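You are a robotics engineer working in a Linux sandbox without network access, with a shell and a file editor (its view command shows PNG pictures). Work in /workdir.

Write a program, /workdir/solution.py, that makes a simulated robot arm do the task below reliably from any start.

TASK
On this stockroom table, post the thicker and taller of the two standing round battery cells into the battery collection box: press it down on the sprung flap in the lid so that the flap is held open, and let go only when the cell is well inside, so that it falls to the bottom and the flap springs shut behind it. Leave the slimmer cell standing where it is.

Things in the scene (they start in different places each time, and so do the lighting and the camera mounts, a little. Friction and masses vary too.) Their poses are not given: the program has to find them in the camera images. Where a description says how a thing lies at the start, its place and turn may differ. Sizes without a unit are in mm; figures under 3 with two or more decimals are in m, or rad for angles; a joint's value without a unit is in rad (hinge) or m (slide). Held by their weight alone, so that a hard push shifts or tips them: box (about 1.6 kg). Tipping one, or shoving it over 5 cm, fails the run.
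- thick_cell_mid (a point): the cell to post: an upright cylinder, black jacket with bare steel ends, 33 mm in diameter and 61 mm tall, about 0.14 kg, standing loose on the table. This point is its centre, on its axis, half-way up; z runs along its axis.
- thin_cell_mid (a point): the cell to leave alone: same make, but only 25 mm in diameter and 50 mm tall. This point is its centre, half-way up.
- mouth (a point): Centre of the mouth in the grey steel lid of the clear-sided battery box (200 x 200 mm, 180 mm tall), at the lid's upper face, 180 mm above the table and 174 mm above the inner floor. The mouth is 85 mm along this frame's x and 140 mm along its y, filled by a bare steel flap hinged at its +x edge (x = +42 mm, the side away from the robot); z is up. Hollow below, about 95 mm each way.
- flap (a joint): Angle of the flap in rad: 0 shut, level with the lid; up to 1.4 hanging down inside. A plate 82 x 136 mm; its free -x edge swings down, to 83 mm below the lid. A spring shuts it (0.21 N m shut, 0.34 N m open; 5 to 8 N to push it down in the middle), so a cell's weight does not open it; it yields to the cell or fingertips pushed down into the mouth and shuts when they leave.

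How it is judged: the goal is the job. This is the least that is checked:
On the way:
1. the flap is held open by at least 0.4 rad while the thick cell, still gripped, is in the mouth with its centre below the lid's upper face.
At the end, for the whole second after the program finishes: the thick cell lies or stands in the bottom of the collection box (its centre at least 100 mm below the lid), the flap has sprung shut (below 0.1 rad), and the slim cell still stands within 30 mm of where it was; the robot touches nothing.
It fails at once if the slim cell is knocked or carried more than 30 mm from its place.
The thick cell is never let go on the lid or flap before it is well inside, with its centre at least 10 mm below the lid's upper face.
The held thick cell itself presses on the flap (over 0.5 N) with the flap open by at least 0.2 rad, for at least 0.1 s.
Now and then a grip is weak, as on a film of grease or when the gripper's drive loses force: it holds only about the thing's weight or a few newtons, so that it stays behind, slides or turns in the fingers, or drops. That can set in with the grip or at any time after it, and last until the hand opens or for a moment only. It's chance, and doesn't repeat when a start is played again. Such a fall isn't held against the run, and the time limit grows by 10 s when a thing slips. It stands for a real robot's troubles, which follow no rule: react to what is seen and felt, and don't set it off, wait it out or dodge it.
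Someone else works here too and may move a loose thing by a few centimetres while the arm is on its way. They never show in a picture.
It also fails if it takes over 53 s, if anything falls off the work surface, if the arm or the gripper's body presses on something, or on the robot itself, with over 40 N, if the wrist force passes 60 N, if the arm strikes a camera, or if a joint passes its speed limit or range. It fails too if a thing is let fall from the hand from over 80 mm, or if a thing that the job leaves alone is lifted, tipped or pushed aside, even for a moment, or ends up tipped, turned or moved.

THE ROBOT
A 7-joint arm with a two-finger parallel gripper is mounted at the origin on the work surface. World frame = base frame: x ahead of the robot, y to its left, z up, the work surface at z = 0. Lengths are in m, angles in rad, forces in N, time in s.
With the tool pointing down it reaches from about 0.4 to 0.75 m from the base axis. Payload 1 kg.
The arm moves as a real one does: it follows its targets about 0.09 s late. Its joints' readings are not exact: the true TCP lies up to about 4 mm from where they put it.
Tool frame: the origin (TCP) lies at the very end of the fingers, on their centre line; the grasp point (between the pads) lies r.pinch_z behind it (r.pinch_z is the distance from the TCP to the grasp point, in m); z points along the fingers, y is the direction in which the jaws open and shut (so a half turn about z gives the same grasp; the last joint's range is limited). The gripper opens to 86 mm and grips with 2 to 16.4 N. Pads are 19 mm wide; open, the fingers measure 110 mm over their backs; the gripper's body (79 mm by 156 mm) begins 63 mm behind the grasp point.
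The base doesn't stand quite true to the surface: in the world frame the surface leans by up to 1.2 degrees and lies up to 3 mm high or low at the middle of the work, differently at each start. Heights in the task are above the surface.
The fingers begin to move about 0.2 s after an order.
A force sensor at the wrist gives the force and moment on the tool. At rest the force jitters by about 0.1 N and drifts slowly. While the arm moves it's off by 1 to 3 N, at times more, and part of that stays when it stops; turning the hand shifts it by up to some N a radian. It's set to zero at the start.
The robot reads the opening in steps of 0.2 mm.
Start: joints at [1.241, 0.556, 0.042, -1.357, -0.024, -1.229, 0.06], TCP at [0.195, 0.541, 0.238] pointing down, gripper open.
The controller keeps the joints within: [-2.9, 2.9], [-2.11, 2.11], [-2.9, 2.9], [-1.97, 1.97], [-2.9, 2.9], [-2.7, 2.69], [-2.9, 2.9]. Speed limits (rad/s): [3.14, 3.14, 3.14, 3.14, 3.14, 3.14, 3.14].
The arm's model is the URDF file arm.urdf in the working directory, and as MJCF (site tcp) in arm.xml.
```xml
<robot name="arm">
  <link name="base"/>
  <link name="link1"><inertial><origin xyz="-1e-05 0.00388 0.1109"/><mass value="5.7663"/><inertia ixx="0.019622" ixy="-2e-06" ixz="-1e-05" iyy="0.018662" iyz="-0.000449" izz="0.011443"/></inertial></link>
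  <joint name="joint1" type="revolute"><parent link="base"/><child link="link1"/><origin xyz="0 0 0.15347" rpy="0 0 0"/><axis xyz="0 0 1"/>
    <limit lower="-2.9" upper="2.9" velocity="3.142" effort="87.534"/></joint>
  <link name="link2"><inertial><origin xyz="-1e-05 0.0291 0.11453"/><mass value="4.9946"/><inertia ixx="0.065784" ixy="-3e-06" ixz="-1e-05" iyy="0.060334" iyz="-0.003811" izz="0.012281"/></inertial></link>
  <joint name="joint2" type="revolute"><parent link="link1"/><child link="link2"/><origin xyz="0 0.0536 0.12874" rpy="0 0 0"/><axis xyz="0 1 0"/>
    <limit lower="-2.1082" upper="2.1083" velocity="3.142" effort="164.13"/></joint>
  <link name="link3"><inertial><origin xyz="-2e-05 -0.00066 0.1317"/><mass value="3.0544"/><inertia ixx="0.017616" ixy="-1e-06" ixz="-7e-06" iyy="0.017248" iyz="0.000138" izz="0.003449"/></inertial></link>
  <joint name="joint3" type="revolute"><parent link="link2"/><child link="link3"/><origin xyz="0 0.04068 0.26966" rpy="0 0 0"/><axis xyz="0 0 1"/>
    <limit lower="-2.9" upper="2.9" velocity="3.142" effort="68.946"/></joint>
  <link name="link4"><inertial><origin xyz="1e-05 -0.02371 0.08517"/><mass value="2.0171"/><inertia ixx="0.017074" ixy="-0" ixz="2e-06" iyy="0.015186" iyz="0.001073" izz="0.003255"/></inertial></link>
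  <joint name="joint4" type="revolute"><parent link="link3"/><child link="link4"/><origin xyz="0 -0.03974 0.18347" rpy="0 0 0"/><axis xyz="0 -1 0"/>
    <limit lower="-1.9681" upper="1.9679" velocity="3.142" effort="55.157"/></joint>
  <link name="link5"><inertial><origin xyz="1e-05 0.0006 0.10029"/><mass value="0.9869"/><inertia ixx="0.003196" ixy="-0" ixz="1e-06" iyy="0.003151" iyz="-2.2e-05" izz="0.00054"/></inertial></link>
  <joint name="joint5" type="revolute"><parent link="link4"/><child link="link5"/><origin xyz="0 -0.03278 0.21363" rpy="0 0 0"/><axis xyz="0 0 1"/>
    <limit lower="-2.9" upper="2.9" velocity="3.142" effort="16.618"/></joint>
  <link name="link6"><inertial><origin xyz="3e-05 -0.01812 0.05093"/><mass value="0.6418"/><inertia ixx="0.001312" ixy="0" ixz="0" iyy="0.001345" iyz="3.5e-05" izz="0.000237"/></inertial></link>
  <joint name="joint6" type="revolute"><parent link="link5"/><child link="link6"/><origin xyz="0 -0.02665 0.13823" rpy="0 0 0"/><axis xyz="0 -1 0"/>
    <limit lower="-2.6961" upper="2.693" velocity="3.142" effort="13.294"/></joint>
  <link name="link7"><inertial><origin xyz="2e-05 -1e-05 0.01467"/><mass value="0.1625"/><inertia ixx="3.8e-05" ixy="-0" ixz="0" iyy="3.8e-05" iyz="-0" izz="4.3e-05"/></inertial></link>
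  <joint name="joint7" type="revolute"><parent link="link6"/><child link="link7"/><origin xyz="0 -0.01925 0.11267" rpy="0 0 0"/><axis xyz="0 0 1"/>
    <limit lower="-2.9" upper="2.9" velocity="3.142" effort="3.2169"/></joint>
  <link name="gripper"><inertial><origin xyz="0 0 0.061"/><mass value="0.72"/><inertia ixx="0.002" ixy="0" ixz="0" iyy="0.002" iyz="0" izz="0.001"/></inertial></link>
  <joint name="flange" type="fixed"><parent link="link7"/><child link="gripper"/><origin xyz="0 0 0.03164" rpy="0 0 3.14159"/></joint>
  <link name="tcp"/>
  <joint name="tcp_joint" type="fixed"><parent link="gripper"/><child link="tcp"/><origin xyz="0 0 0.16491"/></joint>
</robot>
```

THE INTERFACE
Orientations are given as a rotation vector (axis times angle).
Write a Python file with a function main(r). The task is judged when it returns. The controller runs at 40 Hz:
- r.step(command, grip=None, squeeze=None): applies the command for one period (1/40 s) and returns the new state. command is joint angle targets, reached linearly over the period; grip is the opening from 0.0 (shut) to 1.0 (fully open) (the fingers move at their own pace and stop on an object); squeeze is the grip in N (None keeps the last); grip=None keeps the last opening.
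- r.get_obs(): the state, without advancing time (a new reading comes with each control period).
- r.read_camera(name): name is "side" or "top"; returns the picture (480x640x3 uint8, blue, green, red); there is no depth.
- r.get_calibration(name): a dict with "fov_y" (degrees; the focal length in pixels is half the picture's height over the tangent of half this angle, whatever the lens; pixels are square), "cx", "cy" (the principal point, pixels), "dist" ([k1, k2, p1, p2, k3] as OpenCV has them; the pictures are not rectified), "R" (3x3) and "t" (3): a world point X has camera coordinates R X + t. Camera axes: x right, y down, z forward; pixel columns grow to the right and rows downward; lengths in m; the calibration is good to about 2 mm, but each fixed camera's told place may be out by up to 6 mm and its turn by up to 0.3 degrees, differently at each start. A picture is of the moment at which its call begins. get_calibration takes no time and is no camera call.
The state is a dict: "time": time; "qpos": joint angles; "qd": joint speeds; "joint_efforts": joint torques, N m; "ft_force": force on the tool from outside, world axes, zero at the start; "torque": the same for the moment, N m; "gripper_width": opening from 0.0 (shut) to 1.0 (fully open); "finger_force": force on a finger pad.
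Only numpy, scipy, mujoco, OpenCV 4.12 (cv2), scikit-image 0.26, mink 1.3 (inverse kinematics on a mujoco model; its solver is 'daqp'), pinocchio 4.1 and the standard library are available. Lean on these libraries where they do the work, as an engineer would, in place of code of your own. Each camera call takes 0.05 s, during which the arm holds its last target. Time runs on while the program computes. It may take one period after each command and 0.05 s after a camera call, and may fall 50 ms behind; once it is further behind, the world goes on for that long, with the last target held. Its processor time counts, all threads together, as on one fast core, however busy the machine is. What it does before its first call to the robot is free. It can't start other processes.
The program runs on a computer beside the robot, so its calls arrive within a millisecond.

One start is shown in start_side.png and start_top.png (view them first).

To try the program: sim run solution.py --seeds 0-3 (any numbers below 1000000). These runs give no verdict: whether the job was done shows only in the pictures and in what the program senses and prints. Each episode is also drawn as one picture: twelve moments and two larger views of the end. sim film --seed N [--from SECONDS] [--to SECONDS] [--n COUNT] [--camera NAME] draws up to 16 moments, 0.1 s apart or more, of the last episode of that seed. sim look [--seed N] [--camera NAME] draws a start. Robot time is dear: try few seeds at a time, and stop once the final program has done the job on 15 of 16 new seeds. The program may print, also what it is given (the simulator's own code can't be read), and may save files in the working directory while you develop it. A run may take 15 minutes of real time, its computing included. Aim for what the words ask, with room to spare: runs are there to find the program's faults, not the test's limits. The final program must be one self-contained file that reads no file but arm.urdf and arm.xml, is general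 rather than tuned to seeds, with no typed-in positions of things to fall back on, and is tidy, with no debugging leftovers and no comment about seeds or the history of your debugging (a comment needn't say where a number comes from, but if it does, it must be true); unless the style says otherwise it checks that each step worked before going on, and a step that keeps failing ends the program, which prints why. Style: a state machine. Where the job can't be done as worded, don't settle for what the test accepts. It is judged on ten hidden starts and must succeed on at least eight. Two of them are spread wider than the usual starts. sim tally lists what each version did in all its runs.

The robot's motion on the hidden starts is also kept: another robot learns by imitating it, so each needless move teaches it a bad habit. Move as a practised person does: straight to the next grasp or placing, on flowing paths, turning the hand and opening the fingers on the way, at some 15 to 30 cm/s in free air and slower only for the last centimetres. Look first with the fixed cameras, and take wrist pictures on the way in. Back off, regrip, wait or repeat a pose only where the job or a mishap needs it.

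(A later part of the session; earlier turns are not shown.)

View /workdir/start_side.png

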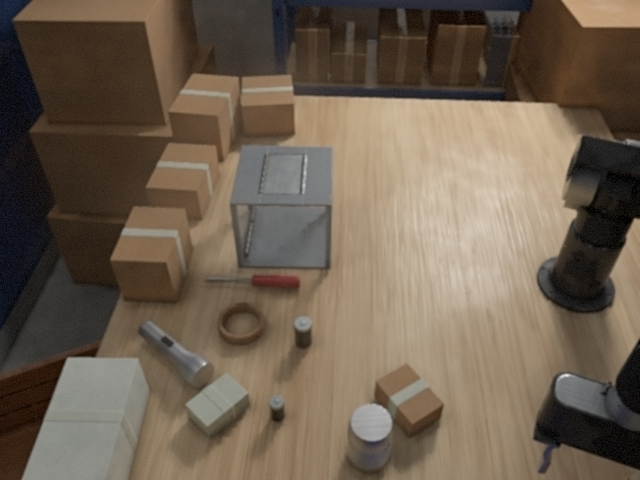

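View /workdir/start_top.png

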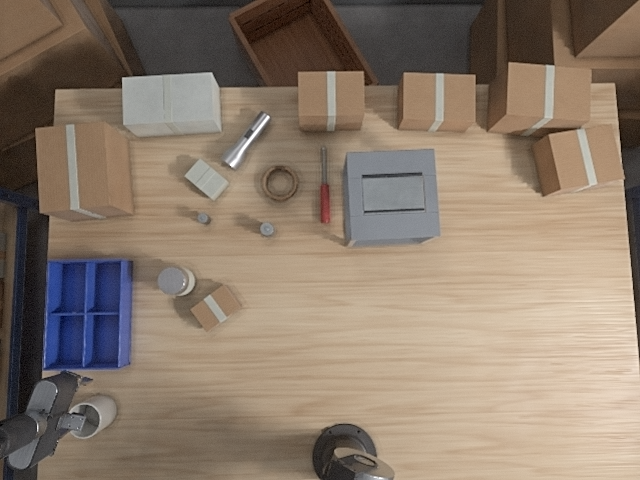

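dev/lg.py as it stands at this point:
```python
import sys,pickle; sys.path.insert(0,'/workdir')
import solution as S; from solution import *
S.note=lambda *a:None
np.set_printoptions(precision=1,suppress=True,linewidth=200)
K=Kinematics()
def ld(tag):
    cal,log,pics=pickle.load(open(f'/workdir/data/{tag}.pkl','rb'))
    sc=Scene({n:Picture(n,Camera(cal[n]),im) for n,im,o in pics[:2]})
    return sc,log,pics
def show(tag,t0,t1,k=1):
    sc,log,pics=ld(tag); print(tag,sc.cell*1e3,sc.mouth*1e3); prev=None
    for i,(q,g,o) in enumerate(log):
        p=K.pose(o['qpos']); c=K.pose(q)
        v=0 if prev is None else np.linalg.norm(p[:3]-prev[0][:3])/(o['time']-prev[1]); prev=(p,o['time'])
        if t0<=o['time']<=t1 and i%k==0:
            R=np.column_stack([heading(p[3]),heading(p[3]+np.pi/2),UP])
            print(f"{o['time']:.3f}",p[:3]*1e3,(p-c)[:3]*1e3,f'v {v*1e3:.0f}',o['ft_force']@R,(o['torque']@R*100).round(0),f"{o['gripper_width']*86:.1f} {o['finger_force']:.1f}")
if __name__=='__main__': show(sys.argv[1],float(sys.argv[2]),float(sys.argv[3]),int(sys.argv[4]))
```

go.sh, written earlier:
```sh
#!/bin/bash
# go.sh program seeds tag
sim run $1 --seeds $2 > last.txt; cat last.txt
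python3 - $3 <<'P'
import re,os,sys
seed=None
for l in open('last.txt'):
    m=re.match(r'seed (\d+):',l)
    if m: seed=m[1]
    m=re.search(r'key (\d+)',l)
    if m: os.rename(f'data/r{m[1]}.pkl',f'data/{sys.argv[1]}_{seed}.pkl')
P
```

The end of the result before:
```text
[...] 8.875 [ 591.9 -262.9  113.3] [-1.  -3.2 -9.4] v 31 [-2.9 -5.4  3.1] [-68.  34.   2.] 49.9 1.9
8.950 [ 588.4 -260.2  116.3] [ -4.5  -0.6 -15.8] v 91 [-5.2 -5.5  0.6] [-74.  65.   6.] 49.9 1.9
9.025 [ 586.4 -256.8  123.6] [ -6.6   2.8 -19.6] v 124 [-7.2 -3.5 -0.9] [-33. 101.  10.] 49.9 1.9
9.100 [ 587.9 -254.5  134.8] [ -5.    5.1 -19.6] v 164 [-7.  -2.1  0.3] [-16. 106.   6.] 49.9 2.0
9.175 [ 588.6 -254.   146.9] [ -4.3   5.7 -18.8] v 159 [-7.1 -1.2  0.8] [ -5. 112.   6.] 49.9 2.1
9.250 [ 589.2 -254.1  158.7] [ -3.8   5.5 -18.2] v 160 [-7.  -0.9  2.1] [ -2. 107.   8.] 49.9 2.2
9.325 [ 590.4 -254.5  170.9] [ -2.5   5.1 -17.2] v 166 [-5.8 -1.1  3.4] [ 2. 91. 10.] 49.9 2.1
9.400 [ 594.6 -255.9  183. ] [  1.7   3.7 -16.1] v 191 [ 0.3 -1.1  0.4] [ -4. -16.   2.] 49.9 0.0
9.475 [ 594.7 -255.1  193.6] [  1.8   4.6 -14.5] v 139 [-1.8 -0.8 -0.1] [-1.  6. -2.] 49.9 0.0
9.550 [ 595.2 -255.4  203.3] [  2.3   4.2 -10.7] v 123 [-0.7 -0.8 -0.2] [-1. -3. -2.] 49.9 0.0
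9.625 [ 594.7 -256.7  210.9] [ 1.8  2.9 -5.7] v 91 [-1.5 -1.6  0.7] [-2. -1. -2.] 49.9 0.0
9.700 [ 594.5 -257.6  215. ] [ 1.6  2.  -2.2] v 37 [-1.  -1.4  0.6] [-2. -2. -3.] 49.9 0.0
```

```bash
cd /workdir; ./go.sh rec.py 4-15 a | grep -E "^seed.*ran|peaks|follow side|Stopped|width|yaw" | cut -c1-260; sim tally | tail -2
```

```text
seed 4: ran (11.12 s, 1.04 s of it while the program computed)
  peaks (forces smoothed over 0.04 s; joint_speed as a share of its limit): {'wrist_N': 6.14, 'joint_speed': 0.24}
    yaw 1.23 crowding 0.00 min 0.00
    yaw 1.23 crowding 0.00 min 0.00
    follow side 0.91 [-0.7  0.6] slim 0.91 [-0.2  0.4]
    width 32.8 16.4
seed 5: ran (10.84 s, 0.94 s of it while the program computed)
  peaks (forces smoothed over 0.04 s; joint_speed as a share of its limit): {'wrist_N': 5.76, 'joint_speed': 0.26}
    yaw 1.22 crowding 0.00 min 0.00
    yaw 1.22 crowding 0.00 min 0.00
    follow side 0.88 [-0.2  0.3] slim 0.88 [-0.5 -0.5]
    width 32.8 16.4
seed 6: ran (11.14 s, 0.82 s of it while the program computed)
  peaks (forces smoothed over 0.04 s; joint_speed as a share of its limit): {'wrist_N': 7.13, 'joint_speed': 0.58}
    yaw -1.18 crowding 0.12 min 0.05
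    yaw -1.18 crowding 0.12 min 0.05
    follow side 0.83 [-1.4  2.5] slim 0.89 [ 1.  -0.4]
    width 32.8 16.4
seed 7: ran (11.05 s, 1.07 s of it while the program computed)
  peaks (forces smoothed over 0.04 s; joint_speed as a share of its limit): {'wrist_N': 18.26, 'joint_speed': 0.26}
    yaw 1.22 crowding 0.00 min 0.00
    yaw 1.22 crowding 0.00 min 0.00
    follow side 0.89 [-0.1 -0.4] slim 0.55 [-34.3 -38.4]
    width 32.8 16.4
seed 8: ran (10.32 s, 0.1 s of it while the program computed)
  peaks (forces smoothed over 0.04 s; joint_speed as a share of its limit): {'wrist_N': 6.73, 'joint_speed': 0.2}; upsets: ['thick_cell was moved 16 mm at 1.9 s']
    yaw 1.23 crowding 0.33 min 0.00
    yaw 1.23 crowding 0.33 min 0.00
    follow side 0.92 [ 8.8 13.8] slim 0.91 [ 0.2 -0.2]
    yaw 1.23 crowding 0.17 min 0.02
    width 32.8 16.4
seed 9: ran (10.63 s, 0.08 s of it while the program computed)
  peaks (forces smoothed over 0.04 s; joint_speed as a share of its limit): {'wrist_N': 6.01, 'joint_speed': 0.23}; upsets: ['thick_cell was moved 22 mm at 1.4 s']
    yaw 0.72 crowding 0.06 min 0.00
    yaw 0.72 crowding 0.06 min 0.00
    follow side 0.89 [-18.6 -10.2] slim 0.91 [-0.4  1. ]
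    yaw 0.72 crowding 0.00 min 0.00
    width 32.8 16.4
seed 10: ran (10.43 s, 0.08 s of it while the program computed)
  peaks (forces smoothed over 0.04 s; joint_speed as a share of its limit): {'wrist_N': 6.32, 'joint_speed': 0.22}
    yaw 1.03 crowding 0.01 min 0.00
    yaw 1.03 crowding 0.01 min 0.00
    follow side 0.92 [-0.5  0. ] slim 0.57 [-43.   23.4]
    width 32.8 16.4
seed 11: ran (11.1 s, 0.7 s of it while the program computed)
  peaks (forces smoothed over 0.04 s; joint_speed as a share of its limit): {'wrist_N': 6.01, 'joint_speed': 0.24}
    yaw 1.22 crowding 0.00 min 0.00
    yaw 1.22 crowding 0.00 min 0.00
    follow side 0.91 [0.3 0.8] slim 0.92 [-0.1 -0.3]
    width 32.8 16.4
seed 12: ran (10.25 s, 0.17 s of it while the program computed)
  peaks (forces smoothed over 0.04 s; joint_speed as a share of its limit): {'wrist_N': 6.26, 'joint_speed': 0.19}
    yaw 1.22 crowding 0.00 min 0.00
    yaw 1.22 crowding 0.00 min 0.00
    follow side 0.90 [-0.4  0.3] slim 0.84 [0.3 0.5]
    width 33.0 16.3
seed 13: ran (10.44 s, 0.09 s of it while the program computed)
  peaks (forces smoothed over 0.04 s; joint_speed as a share of its limit): {'wrist_N': 6.47, 'joint_speed': 0.23}; upsets: ['thick_cell was moved 32 mm at 1.5 s']
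    yaw 1.23 crowding 0.00 min 0.00
    yaw 1.23 crowding 0.00 min 0.00
    follow side 0.88 [-0.   0.2] slim 0.82 [ 0.1 -0.2]
    width 32.8 16.4
seed 14: ran (10.88 s, 0.13 s of it while the program computed)
  peaks (forces smoothed over 0.04 s; joint_speed as a share of its limit): {'wrist_N': 6.25, 'joint_speed': 0.29}
    yaw 1.22 crowding 0.00 min 0.00
    yaw 1.22 crowding 0.00 min 0.00
    follow side 0.82 [0.7 0.9] slim 0.86 [ 0.2 -0.3]
    width 32.8 16.4
seed 15: ran (8.14 s, 0.57 s of it while the program computed)
  peaks (forces smoothed over 0.04 s; joint_speed as a share of its limit): {'wrist_N': 2.57, 'joint_speed': 0.26}
    yaw 1.22 crowding 0.00 min 0.00
    yaw 1.22 crowding 0.00 min 0.00
    follow side 0.86 [0.4 0.7] slim 0.89 [-0.5 -0.6]
    width 32.8 16.4
    Stopped: dropped.
version 3, rec.py: 16 runs, on seeds 0-15; peak wrist force 18 N, highest fall 56 mm, largest shift of a thing to be left alone 0 mm
The program as it stands hasn't run.
```

```bash
cd /workdir; grep -A16 "^seed 15: ran" last.txt; python3 dev/lg.py a_15 3.3 5.3 2; python3 dev/lg.py a_7 6.3 10 3; cat > dev/prof.py <<'E'
from lg import *
for tag in sys.argv[1:]:
    sc,log,pics=ld(tag)
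    P=np.array([K.pose(o['qpos']) for q,g,o in log]); F=np.array([o['ft_force'] for q,g,o in log]); M=np.array([o['torque'] for q,g,o in log]); G=np.array([g for q,g,o in log])
    h=(P[:,2]-sc.mouth[2])*1e3; near=np.linalg.norm(P[:,:2]-sc.mouth[:2],axis=1)<.03
    i=np.where(near&(G==0))[0]
    if not len(i): continue
    ex,ey=heading(sc.box_yaw),heading(sc.box_yaw+np.pi/2)
    b=i[(h[i]>48)][-8:]; f=F-F[b].mean(0); m=(M-M[b].mean(0))@ey
    c=i[np.argmax(f[i,2]>2.5)]; at=[i[np.argmax(h[i]<v)] for v in (30,20,10,0,-10,-20,-30,-40,-50,-60)]
    w=np.where(near&(G>0.1)&(np.arange(len(G))>i[-1]))[0]
    fe=F-F[w[-3:]].mean(0); k=w[np.linalg.norm(fe[w],axis=1)>2.5][-1]
    print(tag,f'contact {h[c]:.1f} Fz',f[at,2],'My',(m[at]*100).round(),f'Fx {f[at[-1]]@ex:.1f} leave {h[k]:.0f}')
E
cd dev; python3 prof.py a_{0..14}
```

```bash
cd /workdir; sim film --seed 15 --from 3.6 --to 6.0 --n 12
```

```text
seed 15: ran (8.14 s, 0.57 s of it while the program computed)
  peaks (forces smoothed over 0.04 s; joint_speed as a share of its limit): {'wrist_N': 2.57, 'joint_speed': 0.26}
  printed:
    0.00 survey
    [436.7 108.8  29.8] [583.5 331.4  27.7] [ 530.2 -302.3  173.5] -0.40499999999999997
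    0.00 reach
    yaw 1.22 crowding 0.00 min 0.00
    follow top 0.91 [-0.3 -0. ] slim 0.91 [-0.5  0.1]
    yaw 1.22 crowding 0.00 min 0.00
    follow side 0.86 [0.4 0.7] slim 0.89 [-0.5 -0.6]
    3.52 grip
    box top 0.80 0.80 [0. 0.] 0.00
    width 32.8 16.4
    3.94 carry
    4.34 dropped
    Stopped: dropped.
    key 18335573
a_15 [436.7 108.8  29.8] [ 530.2 -302.3  173.5]
3.342 [440.7 111.5  66.5] [ 3.9  2.7 13.5] v 152 [0.5 0.2 1.2] [-1. -2.  0.] 64.0 0.0
3.392 [440.5 111.2  59. ] [ 3.7  2.5 11.8] v 148 [-0.  -0.   0.6] [-0.  0. -0.] 64.0 0.0
3.442 [440.2 111.2  52.2] [3.5 2.4 9.3] v 131 [0.8 0.  0.7] [ 0. -0.  0.] 64.0 0.0
3.492 [440.  111.1  46.6] [3.2 2.4 6.4] v 107 [ 0.7 -0.4 -0.3] [-2. -3.  1.] 64.0 0.0
3.542 [438.9 110.6  42.3] [2.1 1.8 3.6] v 82 [ 0.1  0.4 -0.2] [ 0. -1.  1.] 64.0 0.0
3.592 [438.1 109.9  39.7] [1.3 1.1 1.4] v 47 [ 0.3  0.5 -0. ] [1. 1. 0.] 64.0 0.0
3.642 [437.9 109.5  38.6] [1.2 0.7 0.4] v 16 [0.2 0.3 0.5] [-0.  0. -0.] 64.0 0.0
3.742 [438.1 109.3  38.7] [1.3 0.6 0.5] v 2 [0.2 0.1 1.1] [-0. -1.  0.] 62.6 0.0
3.792 [437.9 109.2  38.6] [1.1 0.5 0.3] v 7 [0.2 0.1 0.7] [-1. -1.  0.] 56.6 0.0
3.842 [437.5 109.1  38.5] [0.7 0.3 0.2] v 9 [ 0.1 -0.   0.5] [ 0.  0. -0.] 48.6 0.0
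3.892 [437.3 109.1  38.5] [0.6 0.3 0.3] v 2 [0.3 0.1 0.9] [-0. -1.  0.] 39.8 0.0
3.942 [437.6 109.   38.6] [0.8 0.3 0.3] v 6 [0.1 0.6 0.6] [ 5. -2.  0.] 32.8 16.4
3.992 [437.5 109.   38.6] [0.7 0.2 0.2] v 1 [ 0.1 -0.3  1.5] [-7. -1.  1.] 32.8 16.4
4.042 [437.5 109.   38.6] [ 0.8  0.3 -0.8] v 1 [ 0.1 -0.2  1.7] [1. 2. 1.] 32.8 16.4
4.092 [437.5 109.   38.6] [ 0.7  0.2 -3.3] v 0 [0.1 0.  1. ] [-1. -4. -0.] 32.8 16.4
4.142 [437.3 109.   38.6] [ 0.5  0.3 -7.9] v 9 [ 0.2 -0.8 -0.4] [-13.  -6.   1.] 32.8 12.4
4.192 [434.9 108.3  40. ] [ -1.8  -0.5 -13.6] v 74 [ 0.2  0.1 -1.6] [-5. -5. -1.] 33.0 7.1
4.242 [433.  107.   45.1] [ -3.8  -1.8 -17.9] v 127 [ 0.2  0.5 -1.3] [2. 1. 0.] 33.0 6.6
4.292 [432.7 106.5  53.1] [ -4.1  -2.3 -21.3] v 169 [ 0.6 -0.1  0.1] [-10.  -4.   1.] 32.8 6.6
4.342 [431.  106.1  62.7] [ -5.7  -2.7 -24.7] v 207 [-0.5 -0.8  0.2] [ 2.  1. -0.] 21.6 0.0
4.392 [429.7 106.   74.2] [ -7.   -2.7 -25.4] v 242 [-0.2  0.3  0.1] [ 3.  2. -1.] 7.8 0.0
4.442 [430.7 106.4  87.3] [ -6.1  -2.3 -19. ] v 266 [-0.3 -0.4  1.2] [ 2.  0. -0.] 2.7 0.0
4.492 [432.9 107.   99. ] [-3.9 -1.8 -8.4] v 221 [ 0.1 -0.3  2.3] [-1. -1.  1.] 1.0 0.0
4.542 [434.5 107.4 105.4] [-2.3 -1.3 -2. ] v 100 [ 0.1 -0.4  2.2] [-4. -1. -0.] 0.4 0.0
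4.592 [434.  107.7 106.4] [-2.8 -1.1 -1.1] v 18 [ 0.4 -0.2  1.1] [-2. -2.  0.] 0.4 0.0
4.642 [433.  107.8 105.5] [-3.7 -0.9 -1.9] v 20 [-0.1  0.4  0.3] [ 4.  1. -0.] 0.4 0.0
4.692 [434.1 108.2 105.5] [-2.7 -0.6 -1.9] v 30 [ 0.4 -0.3  0.8] [-1. -2. -0.] 0.4 0.0
4.742 [434.9 108.3 105.7] [-1.9 -0.4 -1.8] v 9 [ 0.5 -0.5  0.6] [-2. -3.  1.] 0.4 0.0
4.892 [436.1 108.3 106.6] [-0.7 -0.5 -0.8] v 6 [ 0.3 -0.5  0.9] [-2.  0. -0.] 0.4 0.0
4.942 [435.9 108.4 106.7] [-0.9 -0.4 -0.7] v 5 [0.3 0.  0.5] [ 3.  1. -1.] 0.4 0.0
4.992 [436.9 108.6 107.1] [ 0.1 -0.1 -0.3] v 24 [ 0.2 -0.3  0.7] [-2. -2.  0.] 0.4 0.0
5.042 [437.3 108.7 107.5] [ 0.5 -0.   0.1] v 9 [ 0.1 -0.1  0.9] [-1. -1.  1.] 0.4 0.0
5.092 [437.6 108.9 107.8] [0.8 0.1 0.4] v 11 [-0.   0.1  1.1] [1. 0. 1.] 0.4 0.0
5.142 [438.3 109.1 108.1] [1.5 0.3 0.7] v 16 [ 0.2 -0.2  1. ] [-3. -3. -1.] 0.4 0.0
5.192 [438.  109.  108.2] [1.3 0.3 0.7] v 11 [ 0.3 -0.2  1.1] [-1. -1.  0.] 0.4 0.0
5.242 [437.5 108.9 107.9] [0.8 0.1 0.5] v 11 [ 0.  -0.   0.8] [ 1. -0.  0.] 0.4 0.0
a_7 [499.  250.4  30.8] [560.7 -92.5 180.7]
6.350 [545.1 -88.7 247.9] [-5.   0.7  2.2] v 99 [ 0.7 -4.3 -0.1] [-24.  -7.  -3.] 32.8 16.4
6.425 [546.1 -89.5 246.8] [-4.   0.2  4.3] v 28 [-0.2 -2.4 -0.5] [-9.  1. -2.] 32.8 16.4
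6.500 [550.  -88.5 245.2] [-0.1  1.2  7.7] v 76 [ 0.1 -1.8  0.1] [-3. -3. -2.] 32.8 16.4
6.575 [551.9 -88.6 241.5] [ 1.8  1.1 10.2] v 72 [ 0.3 -2.1  0.4] [-4. -3. -2.] 32.8 16.4
6.650 [550.9 -88.7 233.8] [0.8 1.  9.3] v 110 [ 0.5 -2.  -0. ] [-5. -1. -3.] 32.8 16.4
6.725 [550.3 -88.8 225.9] [0.2 0.9 8.2] v 102 [-0.3 -2.5 -0.9] [-6.  0. -2.] 32.8 16.4
6.800 [550.3 -88.9 218.8] [0.2 0.8 7.8] v 93 [-0.  -2.6 -0.3] [-5. -2. -2.] 32.8 16.4
6.875 [550.3 -89.2 212.5] [0.2 0.5 8.3] v 67 [-1.2 -2.   4.8] [ 7. 19. -2.] 32.8 16.4
6.950 [551.2 -89.7 207.6] [ 1.1  0.  10.1] v 76 [-1.9 -1.7  6.5] [ 8. 22. -2.] 32.8 16.4
7.025 [551.8 -89.9 200.7] [ 1.7 -0.3 10. ] v 94 [-0.8 -1.8  6.6] [-3. 12. -2.] 32.8 16.4
7.100 [550.  -90.1 193.5] [-0.1 -0.4  9.5] v 102 [-2.6 -2.1  5.7] [-6. 40. -3.] 32.8 16.4
7.175 [549.1 -90.  186. ] [-1.  -0.3  8.8] v 100 [-2.6 -2.2  4.8] [-8. 51. -3.] 32.8 16.4
7.250 [548.8 -89.7 178.6] [-1.3  0.   8.1] v 99 [-2.9 -2.5  4.2] [-7. 59. -3.] 32.8 16.4
7.325 [548.7 -89.4 171.2] [-1.4  0.2  7.5] v 99 [-3.1 -1.8  3.3] [-7. 64. -2.] 32.8 16.4
7.400 [548.7 -89.4 164. ] [-1.4  0.3  7. ] v 94 [-3.1 -2.2  2.4] [-7. 67. -2.] 32.8 16.4
7.475 [548.9 -89.4 157.1] [-1.2  0.3  6.9] v 91 [-3.2 -2.1  2.2] [-7. 67. -2.] 32.8 16.4
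7.550 [549.2 -89.4 150.3] [-0.9  0.3  6.8] v 90 [-3.2 -2.5  2.2] [-7. 67. -3.] 32.8 16.4
7.625 [549.4 -89.4 143.6] [-0.7  0.3  6.8] v 89 [-2.8 -1.6  1.6] [-7. 65. -2.] 32.8 16.4
7.700 [548.9 -89.3 136.6] [-1.2  0.4  6.5] v 103 [-3.5 -1.8  0.5] [-6. 85. -2.] 32.8 16.4
7.775 [547.9 -88.9 129.1] [-2.2  0.8  5. ] v 93 [-3.7 -2.  -0.4] [-6. 85. -3.] 32.8 16.4
7.850 [548.8 -89.2 123.5] [-1.3  0.5  3.8] v 69 [-3.4 -1.9 -0.3] [-5. 79. -3.] 32.8 16.4
7.925 [549.2 -89.4 119.2] [-0.9  0.3  2.2] v 52 [-4.  -2.1 -0.4] [-6. 76. -2.] 32.8 16.4
8.000 [549.3 -89.5 116.4] [-0.8  0.2  0.5] v 28 [-3.9 -2.4 -0. ] [-6. 78. -3.] 32.8 16.4
8.075 [549.6 -89.6 115.5] [-0.5  0.1 -0.2] v 9 [-3.9 -2.1 -0.1] [-6. 76. -3.] 32.8 16.4
8.150 [550.  -89.7 115.6] [-0.1  0.  -0.1] v 6 [-4.  -2.1 -0. ] [-6. 76. -2.] 32.8 16.4
8.225 [550.1 -89.7 115.3] [ 0.  -0.  -0.4] v 5 [-3.6 -2.2 -0.1] [-7. 75. -2.] 32.8 16.4
8.300 [551.1 -89.9 115.2] [ 1.  -0.2 -0.5] v 47 [-1.7 -2.3 -0.7] [-6. 12. -3.] 34.1 0.0
8.375 [551.1 -92.4 116.4] [ 1.  -2.7  0.7] v 52 [-3.5 -5.2  3.1] [-58.  50.  -0.] 43.9 1.8
8.450 [551.3 -94.4 116. ] [ 1.2 -4.7  0.3] v 17 [-1.7 -5.7  3.1] [-64.  35.   1.] 48.8 1.7
8.525 [551.1 -93.3 116.2] [ 1.  -3.6  0.5] v 23 [-2.9 -5.3  3.3] [-63.  50.   2.] 49.7 1.8
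8.600 [551.4 -91.3 115.5] [ 1.3 -1.6 -0.3] v 27 [-2.3 -4.2  3.5] [-50.  40.  -3.] 49.9 1.6
8.675 [551.1 -90.9 115.5] [ 1.  -1.2 -1.7] v 7 [-2.1 -4.6  3.5] [-59.  39.  -3.] 49.9 1.7
8.750 [550.6 -90.5 115.6] [ 0.6 -0.8 -5.9] v 14 [-1.2 -4.4  3.8] [-52.  26.  -4.] 49.9 1.6
8.825 [546.7 -87.9 116.6] [ -3.4   1.8 -12.4] v 73 [-3.  -3.3  1.3] [-40.  56.  -9.] 49.9 1.4
8.900 [542.4 -86.9 122.1] [ -7.7   2.8 -17. ] v 110 [-5.8 -2.7 -0.7] [-12. 109.  -6.] 49.9 2.8
8.975 [543.1 -86.3 130.1] [ -7.    3.4 -20.3] v 119 [  3.8  -3.3 -19.8] [-43.  26.  -8.] 49.9 18.7
9.050 [544.3 -83.9 138.3] [ -5.8   5.8 -23.4] v 139 [  1.9  -0.9 -19. ] [22. 18.  1.] 49.9 13.4
9.125 [544.2 -82.2 150.1] [ -5.9   7.5 -22.8] v 161 [  0.7  -1.  -16.7] [18. 43.  2.] 49.9 14.1
9.200 [544.  -82.6 161.5] [ -6.1   7.1 -22.7] v 147 [  0.5  -1.4 -16.9] [ 6. 49.  1.] 49.9 14.6
9.275 [543.4 -83.8 172.5] [ -6.6   5.9 -22.9] v 149 [  0.2  -2.4 -17.4] [-12.  56.  -4.] 49.9 15.6
9.350 [543.2 -84.3 183.5] [ -6.9   5.4 -22.3] v 148 [  0.1  -2.4 -16.6] [-12.  59.  -2.] 49.9 15.7
9.425 [543.7 -83.9 194.2] [ -6.4   5.8 -19.7] v 139 [ -0.3  -2.1 -16. ] [-1. 58. -3.] 49.9 15.3
9.500 [544.8 -83.7 203.5] [ -5.3   6.  -15.2] v 118 [ -0.2  -1.7 -15.7] [12. 57.  0.] 49.9 15.1
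9.575 [546.2 -84.8 211.2] [-3.9  4.9 -9.3] v 98 [ -0.4  -0.8 -15.3] [10. 66.  1.] 49.9 15.5
9.650 [548.2 -86.8 216. ] [-1.9  2.9 -4.7] v 63 [  0.3  -2.3 -14.8] [-10.  48.  -2.] 49.9 14.4
Traceback (most recent call last):
  File "/workdir/dev/prof.py", line 1, in <module>
    from lg import *
  File "/workdir/dev/lg.py", line 5, in <module>
    K=Kinematics()
  File "/workdir/solution.py", line 420, in __init__
    self.model = mujoco.MjModel.from_xml_path("arm.xml")
                 ~~~~~~~~~~~~~~~~~~~~~~~~~~~~^^^^^^^^^^^
ValueError: ParseXML: Error opening file 'arm.xml'
```

```text
picture: /workdir/pics/part_0_15.png
```

```bash
cd /workdir; sim film --seed 7 --from 8.2 --to 10.5 --n 12; python3 dev/prof.py a_{0..14}; python3 - <<'E'
import sys; sys.path.insert(0,'dev')
from lg import *
T=[]
for tag in ('a_7','a_6'):
  sc,log,pics=ld(tag)
  for n,im,o in pics[-2:]:
    u=sc.cameras[n].project(sc.mouth+[0,0,.01]); T.append(cv2.warpAffine(im,np.array([[5,0,480-5*u[0]],[0,5,400-5*u[1]]]),(960,800),flags=cv2.INTER_CUBIC))
cal,log,pics=pickle.load(open('data/ex.pkl','rb'))
T=T[:2]
for k,(c) in ((2,(325,300)),(24,(300,165))):
    T.append(cv2.warpAffine(pics[k][1],np.array([[8.,0,480-8*c[0]],[0,8,400-8*c[1]]]),(960,800),flags=cv2.INTER_CUBIC))
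T[2]=cv2.convertScaleAbs(T[2],alpha=3,beta=-180)
cv2.imwrite('pics/t.png',np.vstack([np.hstack(T[:2]),np.hstack(T[2:])]))
E
```

View /workdir/pics/t.png

View /workdir/pics/part_0_15.png

```text
picture: /workdir/pics/part_1_7.png
a_0 contact 36.6 Fz [ 6.5  5.6  4.6  3.4  2.3  2.4  1.9 -0.3 -0.5 -0.3] My [19. 36. 54. 66. 71. 72. 71. 89. 84. 81.] Fx -4.5 leave 3
a_1 contact 34.6 Fz [6.3 5.3 5.2 3.2 2.9 2.7 2.4 0.1 0.1 0.4] My [-0. 23. 44. 58. 66. 68. 68. 84. 83. 79.] Fx -3.8 leave 4
a_2 contact 33.9 Fz [7.1 6.8 5.7 4.4 3.8 3.6 2.8 0.6 0.1 0.7] My [36. 22. 50. 65. 69. 71. 71. 78. 84. 81.] Fx -4.3 leave 2
a_3 contact 31.6 Fz [5.9 6.2 5.2 4.1 3.2 2.9 2.6 0.9 0.6 0.9] My [23. 14. 44. 59. 66. 68. 69. 66. 82. 74.] Fx -4.0 leave -8
a_4 contact 38.1 Fz [ 6.8  5.9  4.8  4.6  3.1  2.9  2.7  0.7  0.3 -0.1] My [ 9. 32. 52. 64. 70. 70. 70. 86. 84. 79.] Fx -4.1 leave 9
a_5 contact 38.1 Fz [7.2 6.2 4.7 4.1 3.3 3.  2.8 0.4 0.5 0.2] My [14. 34. 50. 63. 68. 70. 69. 90. 82. 81.] Fx -4.3 leave 3
a_6 contact 34.3 Fz [ 8.7  7.7  5.2  5.3  4.1  2.5  1.7  2.3  0.8 -0. ] My [26. 33. 59. 72. 77. 76. 75. 71. 85. 80.] Fx -4.1 leave 7
a_7 contact 31.8 Fz [ 6.2  6.2  5.   4.1  3.   2.3  2.1 -0.  -0.5 -0.4] My [27. 26. 50. 63. 70. 70. 71. 76. 88. 82.] Fx -4.3 leave -8
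a_8 contact 38.1 Fz [6.8 5.5 4.6 3.8 3.4 2.8 2.2 1.3 0.3 0.5] My [ 8. 42. 57. 67. 72. 73. 72. 93. 81. 78.] Fx -4.1 leave 1
a_9 contact 40.6 Fz [6.8 5.6 4.8 4.2 3.5 2.4 1.9 0.2 0.6 0.1] My [ 6. 43. 59. 68. 71. 69. 69. 85. 81. 77.] Fx -4.4 leave 8
a_10 contact 34.0 Fz [ 5.5  6.1  4.8  4.   3.3  3.   2.7  0.6 -0.6  0.1] My [35. 16. 40. 55. 63. 64. 65. 83. 80. 78.] Fx -3.6 leave 6
a_11 contact 40.6 Fz [6.3 5.7 4.6 4.1 3.  2.3 2.1 1.6 1.8 1.8] My [11. 44. 59. 66. 71. 72. 70. 73. 60. 61.] Fx -2.9 leave -3
a_12 contact 37.5 Fz [6.3 6.8 5.3 3.9 3.4 2.9 3.1 1.7 1.3 1. ] My [22. 21. 46. 54. 60. 62. 63. 80. 69. 70.] Fx -3.5 leave -0
a_13 contact 36.1 Fz [ 5.7  5.3  4.6  3.5  2.6  2.4  1.5 -0.2 -0.  -0.3] My [28. 30. 47. 60. 65. 68. 67. 91. 82. 80.] Fx -4.3 leave 3
a_14 contact 43.2 Fz [5.7 4.7 3.8 3.2 2.6 2.3 0.7 1.5 1.1 0.8] My [14. 47. 58. 65. 68. 68. 63. 72. 68. 65.] Fx -3.6 leave 3
```

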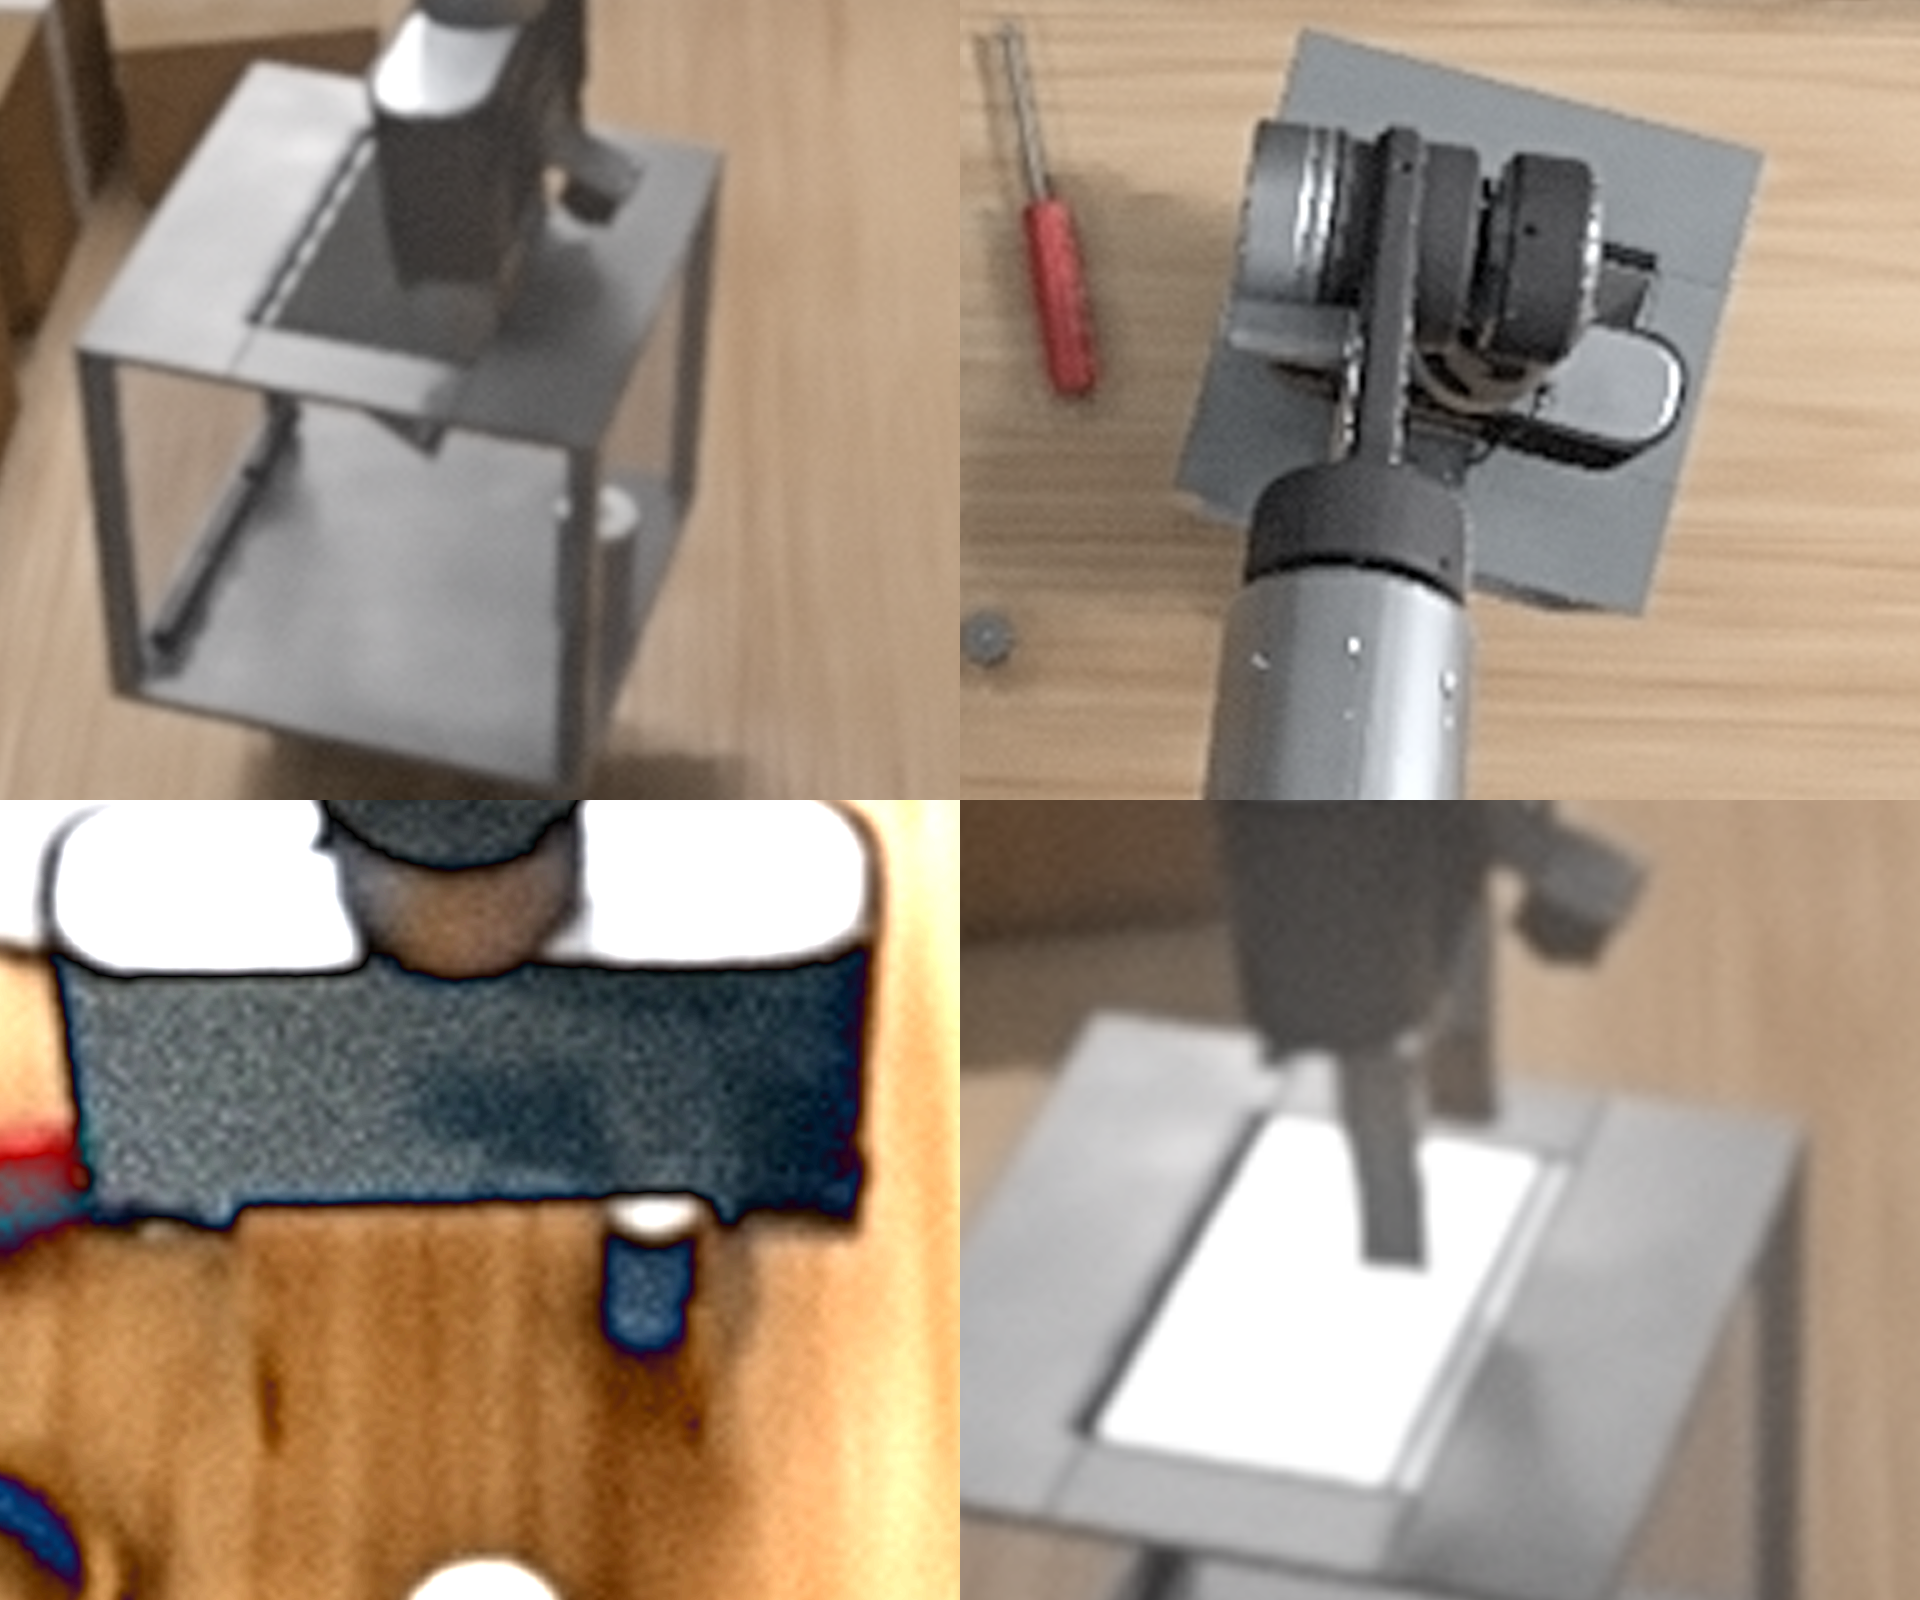

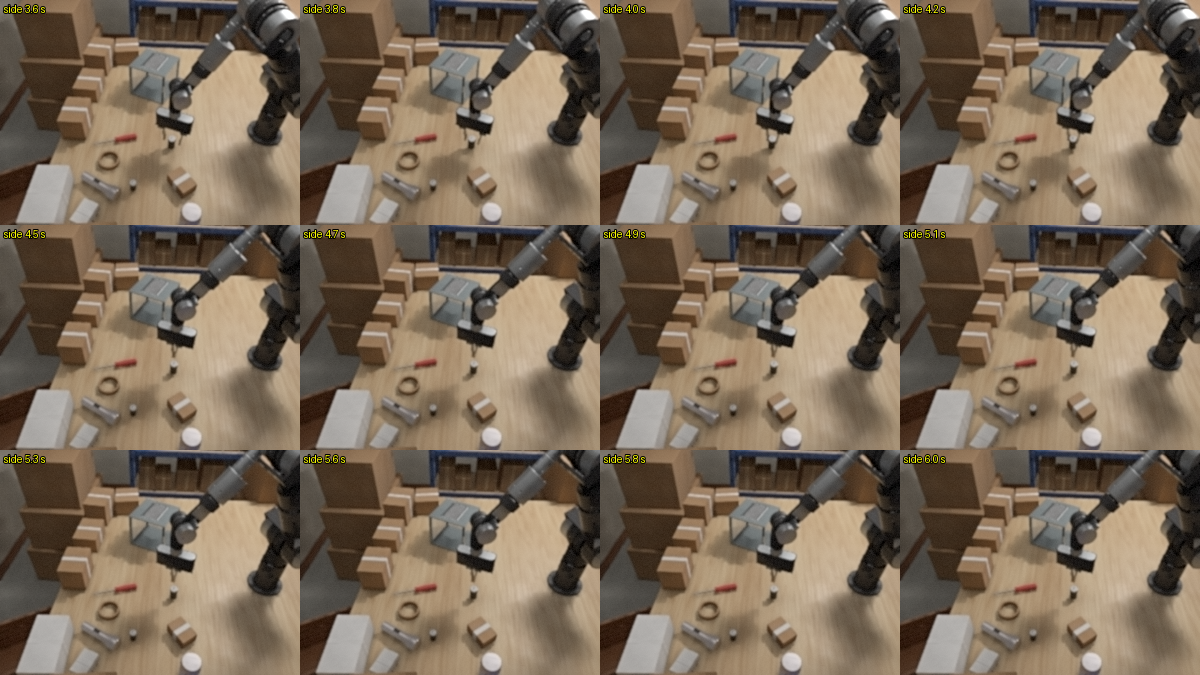

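```bash
cd /workdir; python3 - <<'E'
import sys; sys.path.insert(0,'dev')
from lg import *
T=[]
for i in range(15):
  sc,log,pics=ld(f'a_{i}')
  t=np.array([o['time'] for q,g,o in log]); d=np.diff(t)
  print(i,round(t[0],2),[(round(float(t[k]),2),round(float(d[k]),3)) for k in np.where(d>.026)[0]])
  u=sc.cameras['side'].project(sc.mouth-[0,0,.1])
  T.append(cv2.warpAffine(pics[-2][1],np.array([[2.6,0,190-2.6*u[0]],[0,2.6,220-2.6*u[1]]]),(380,420),flags=cv2.INTER_CUBIC))
cv2.imwrite('pics/t.png',np.vstack([np.hstack(T[5*k:5*k+5]) for k in range(3)]))
E
```

View /workdir/pics/t.png

```text
0 0.5 [(1.62, 0.075), (2.35, 0.075), (3.02, 0.075), (6.3, 0.075)]
1 0.48 [(2.02, 0.075), (2.83, 0.075), (3.5, 0.075), (5.55, 0.075)]
2 0.35 [(1.38, 0.075), (2.12, 0.075), (2.85, 0.075), (6.08, 0.075)]
3 0.38 [(1.43, 0.075), (2.2, 0.075), (2.88, 0.075), (6.05, 0.075)]
4 1.17 [(2.42, 0.075), (3.19, 0.075), (3.87, 0.075), (6.07, 0.075)]
5 1.07 [(2.27, 0.075), (3.04, 0.075), (3.72, 0.075), (5.79, 0.075)]
6 0.94 [(2.79, 0.075), (3.57, 0.075), (4.24, 0.075), (6.09, 0.075)]
7 1.2 [(2.45, 0.075), (3.2, 0.075), (3.88, 0.075), (6.0, 0.075)]
8 0.22 [(1.68, 0.075), (2.45, 0.075), (3.12, 0.075), (5.28, 0.075)]
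9 0.21 [(1.18, 0.075), (1.98, 0.075), (2.71, 0.075), (5.58, 0.075)]
10 0.21 [(1.31, 0.075), (2.08, 0.075), (2.76, 0.075), (5.38, 0.075)]
11 0.72 [(1.68, 0.075), (2.45, 0.075), (3.12, 0.075), (5.95, 0.075)]
12 0.21 [(1.23, 0.075), (2.01, 0.075), (2.68, 0.075), (5.11, 0.075)]
13 0.22 [(1.62, 0.075), (2.39, 0.075), (3.07, 0.075), (5.39, 0.075)]
14 0.26 [(1.71, 0.075), (2.46, 0.075), (3.16, 0.075), (5.83, 0.075)]
```

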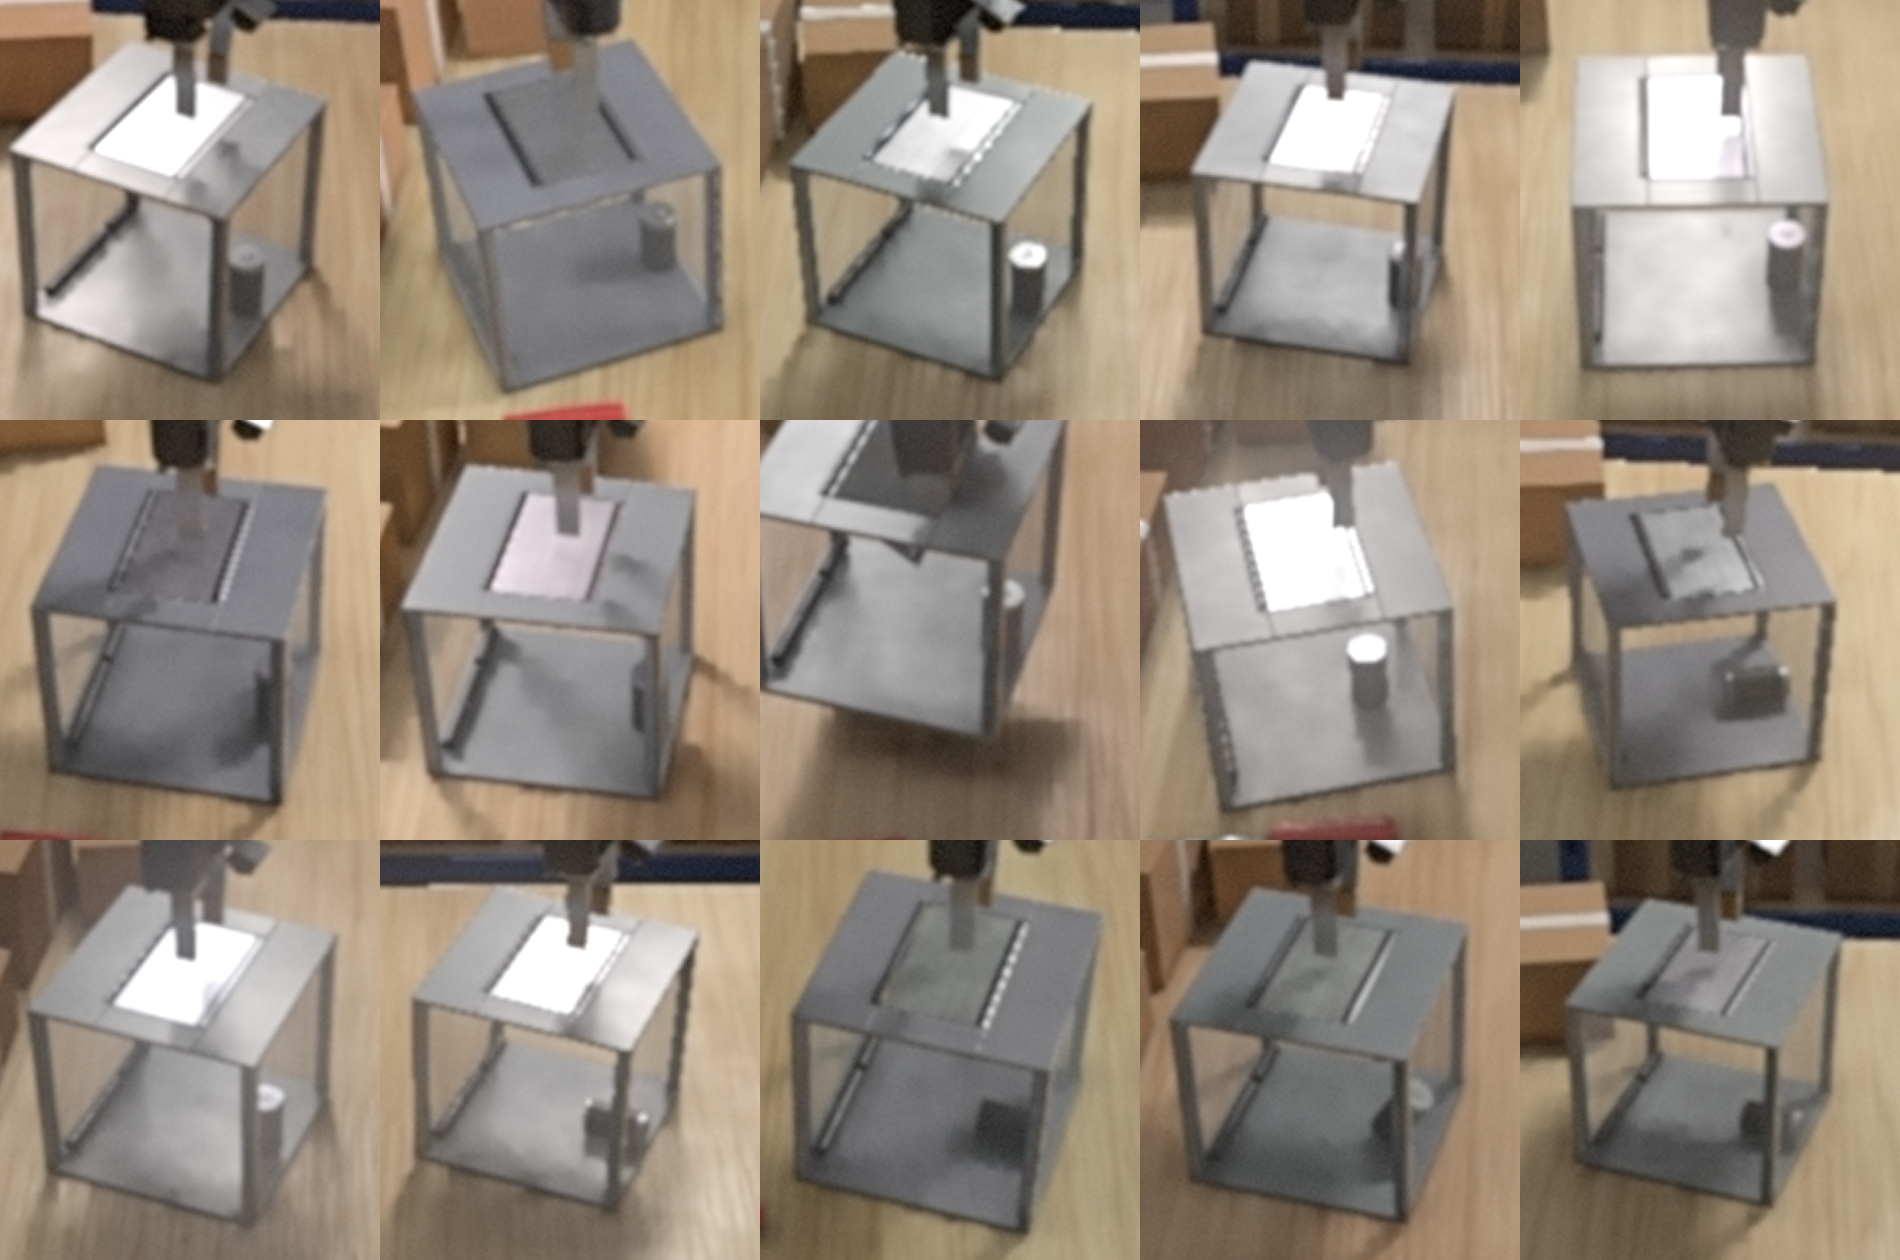

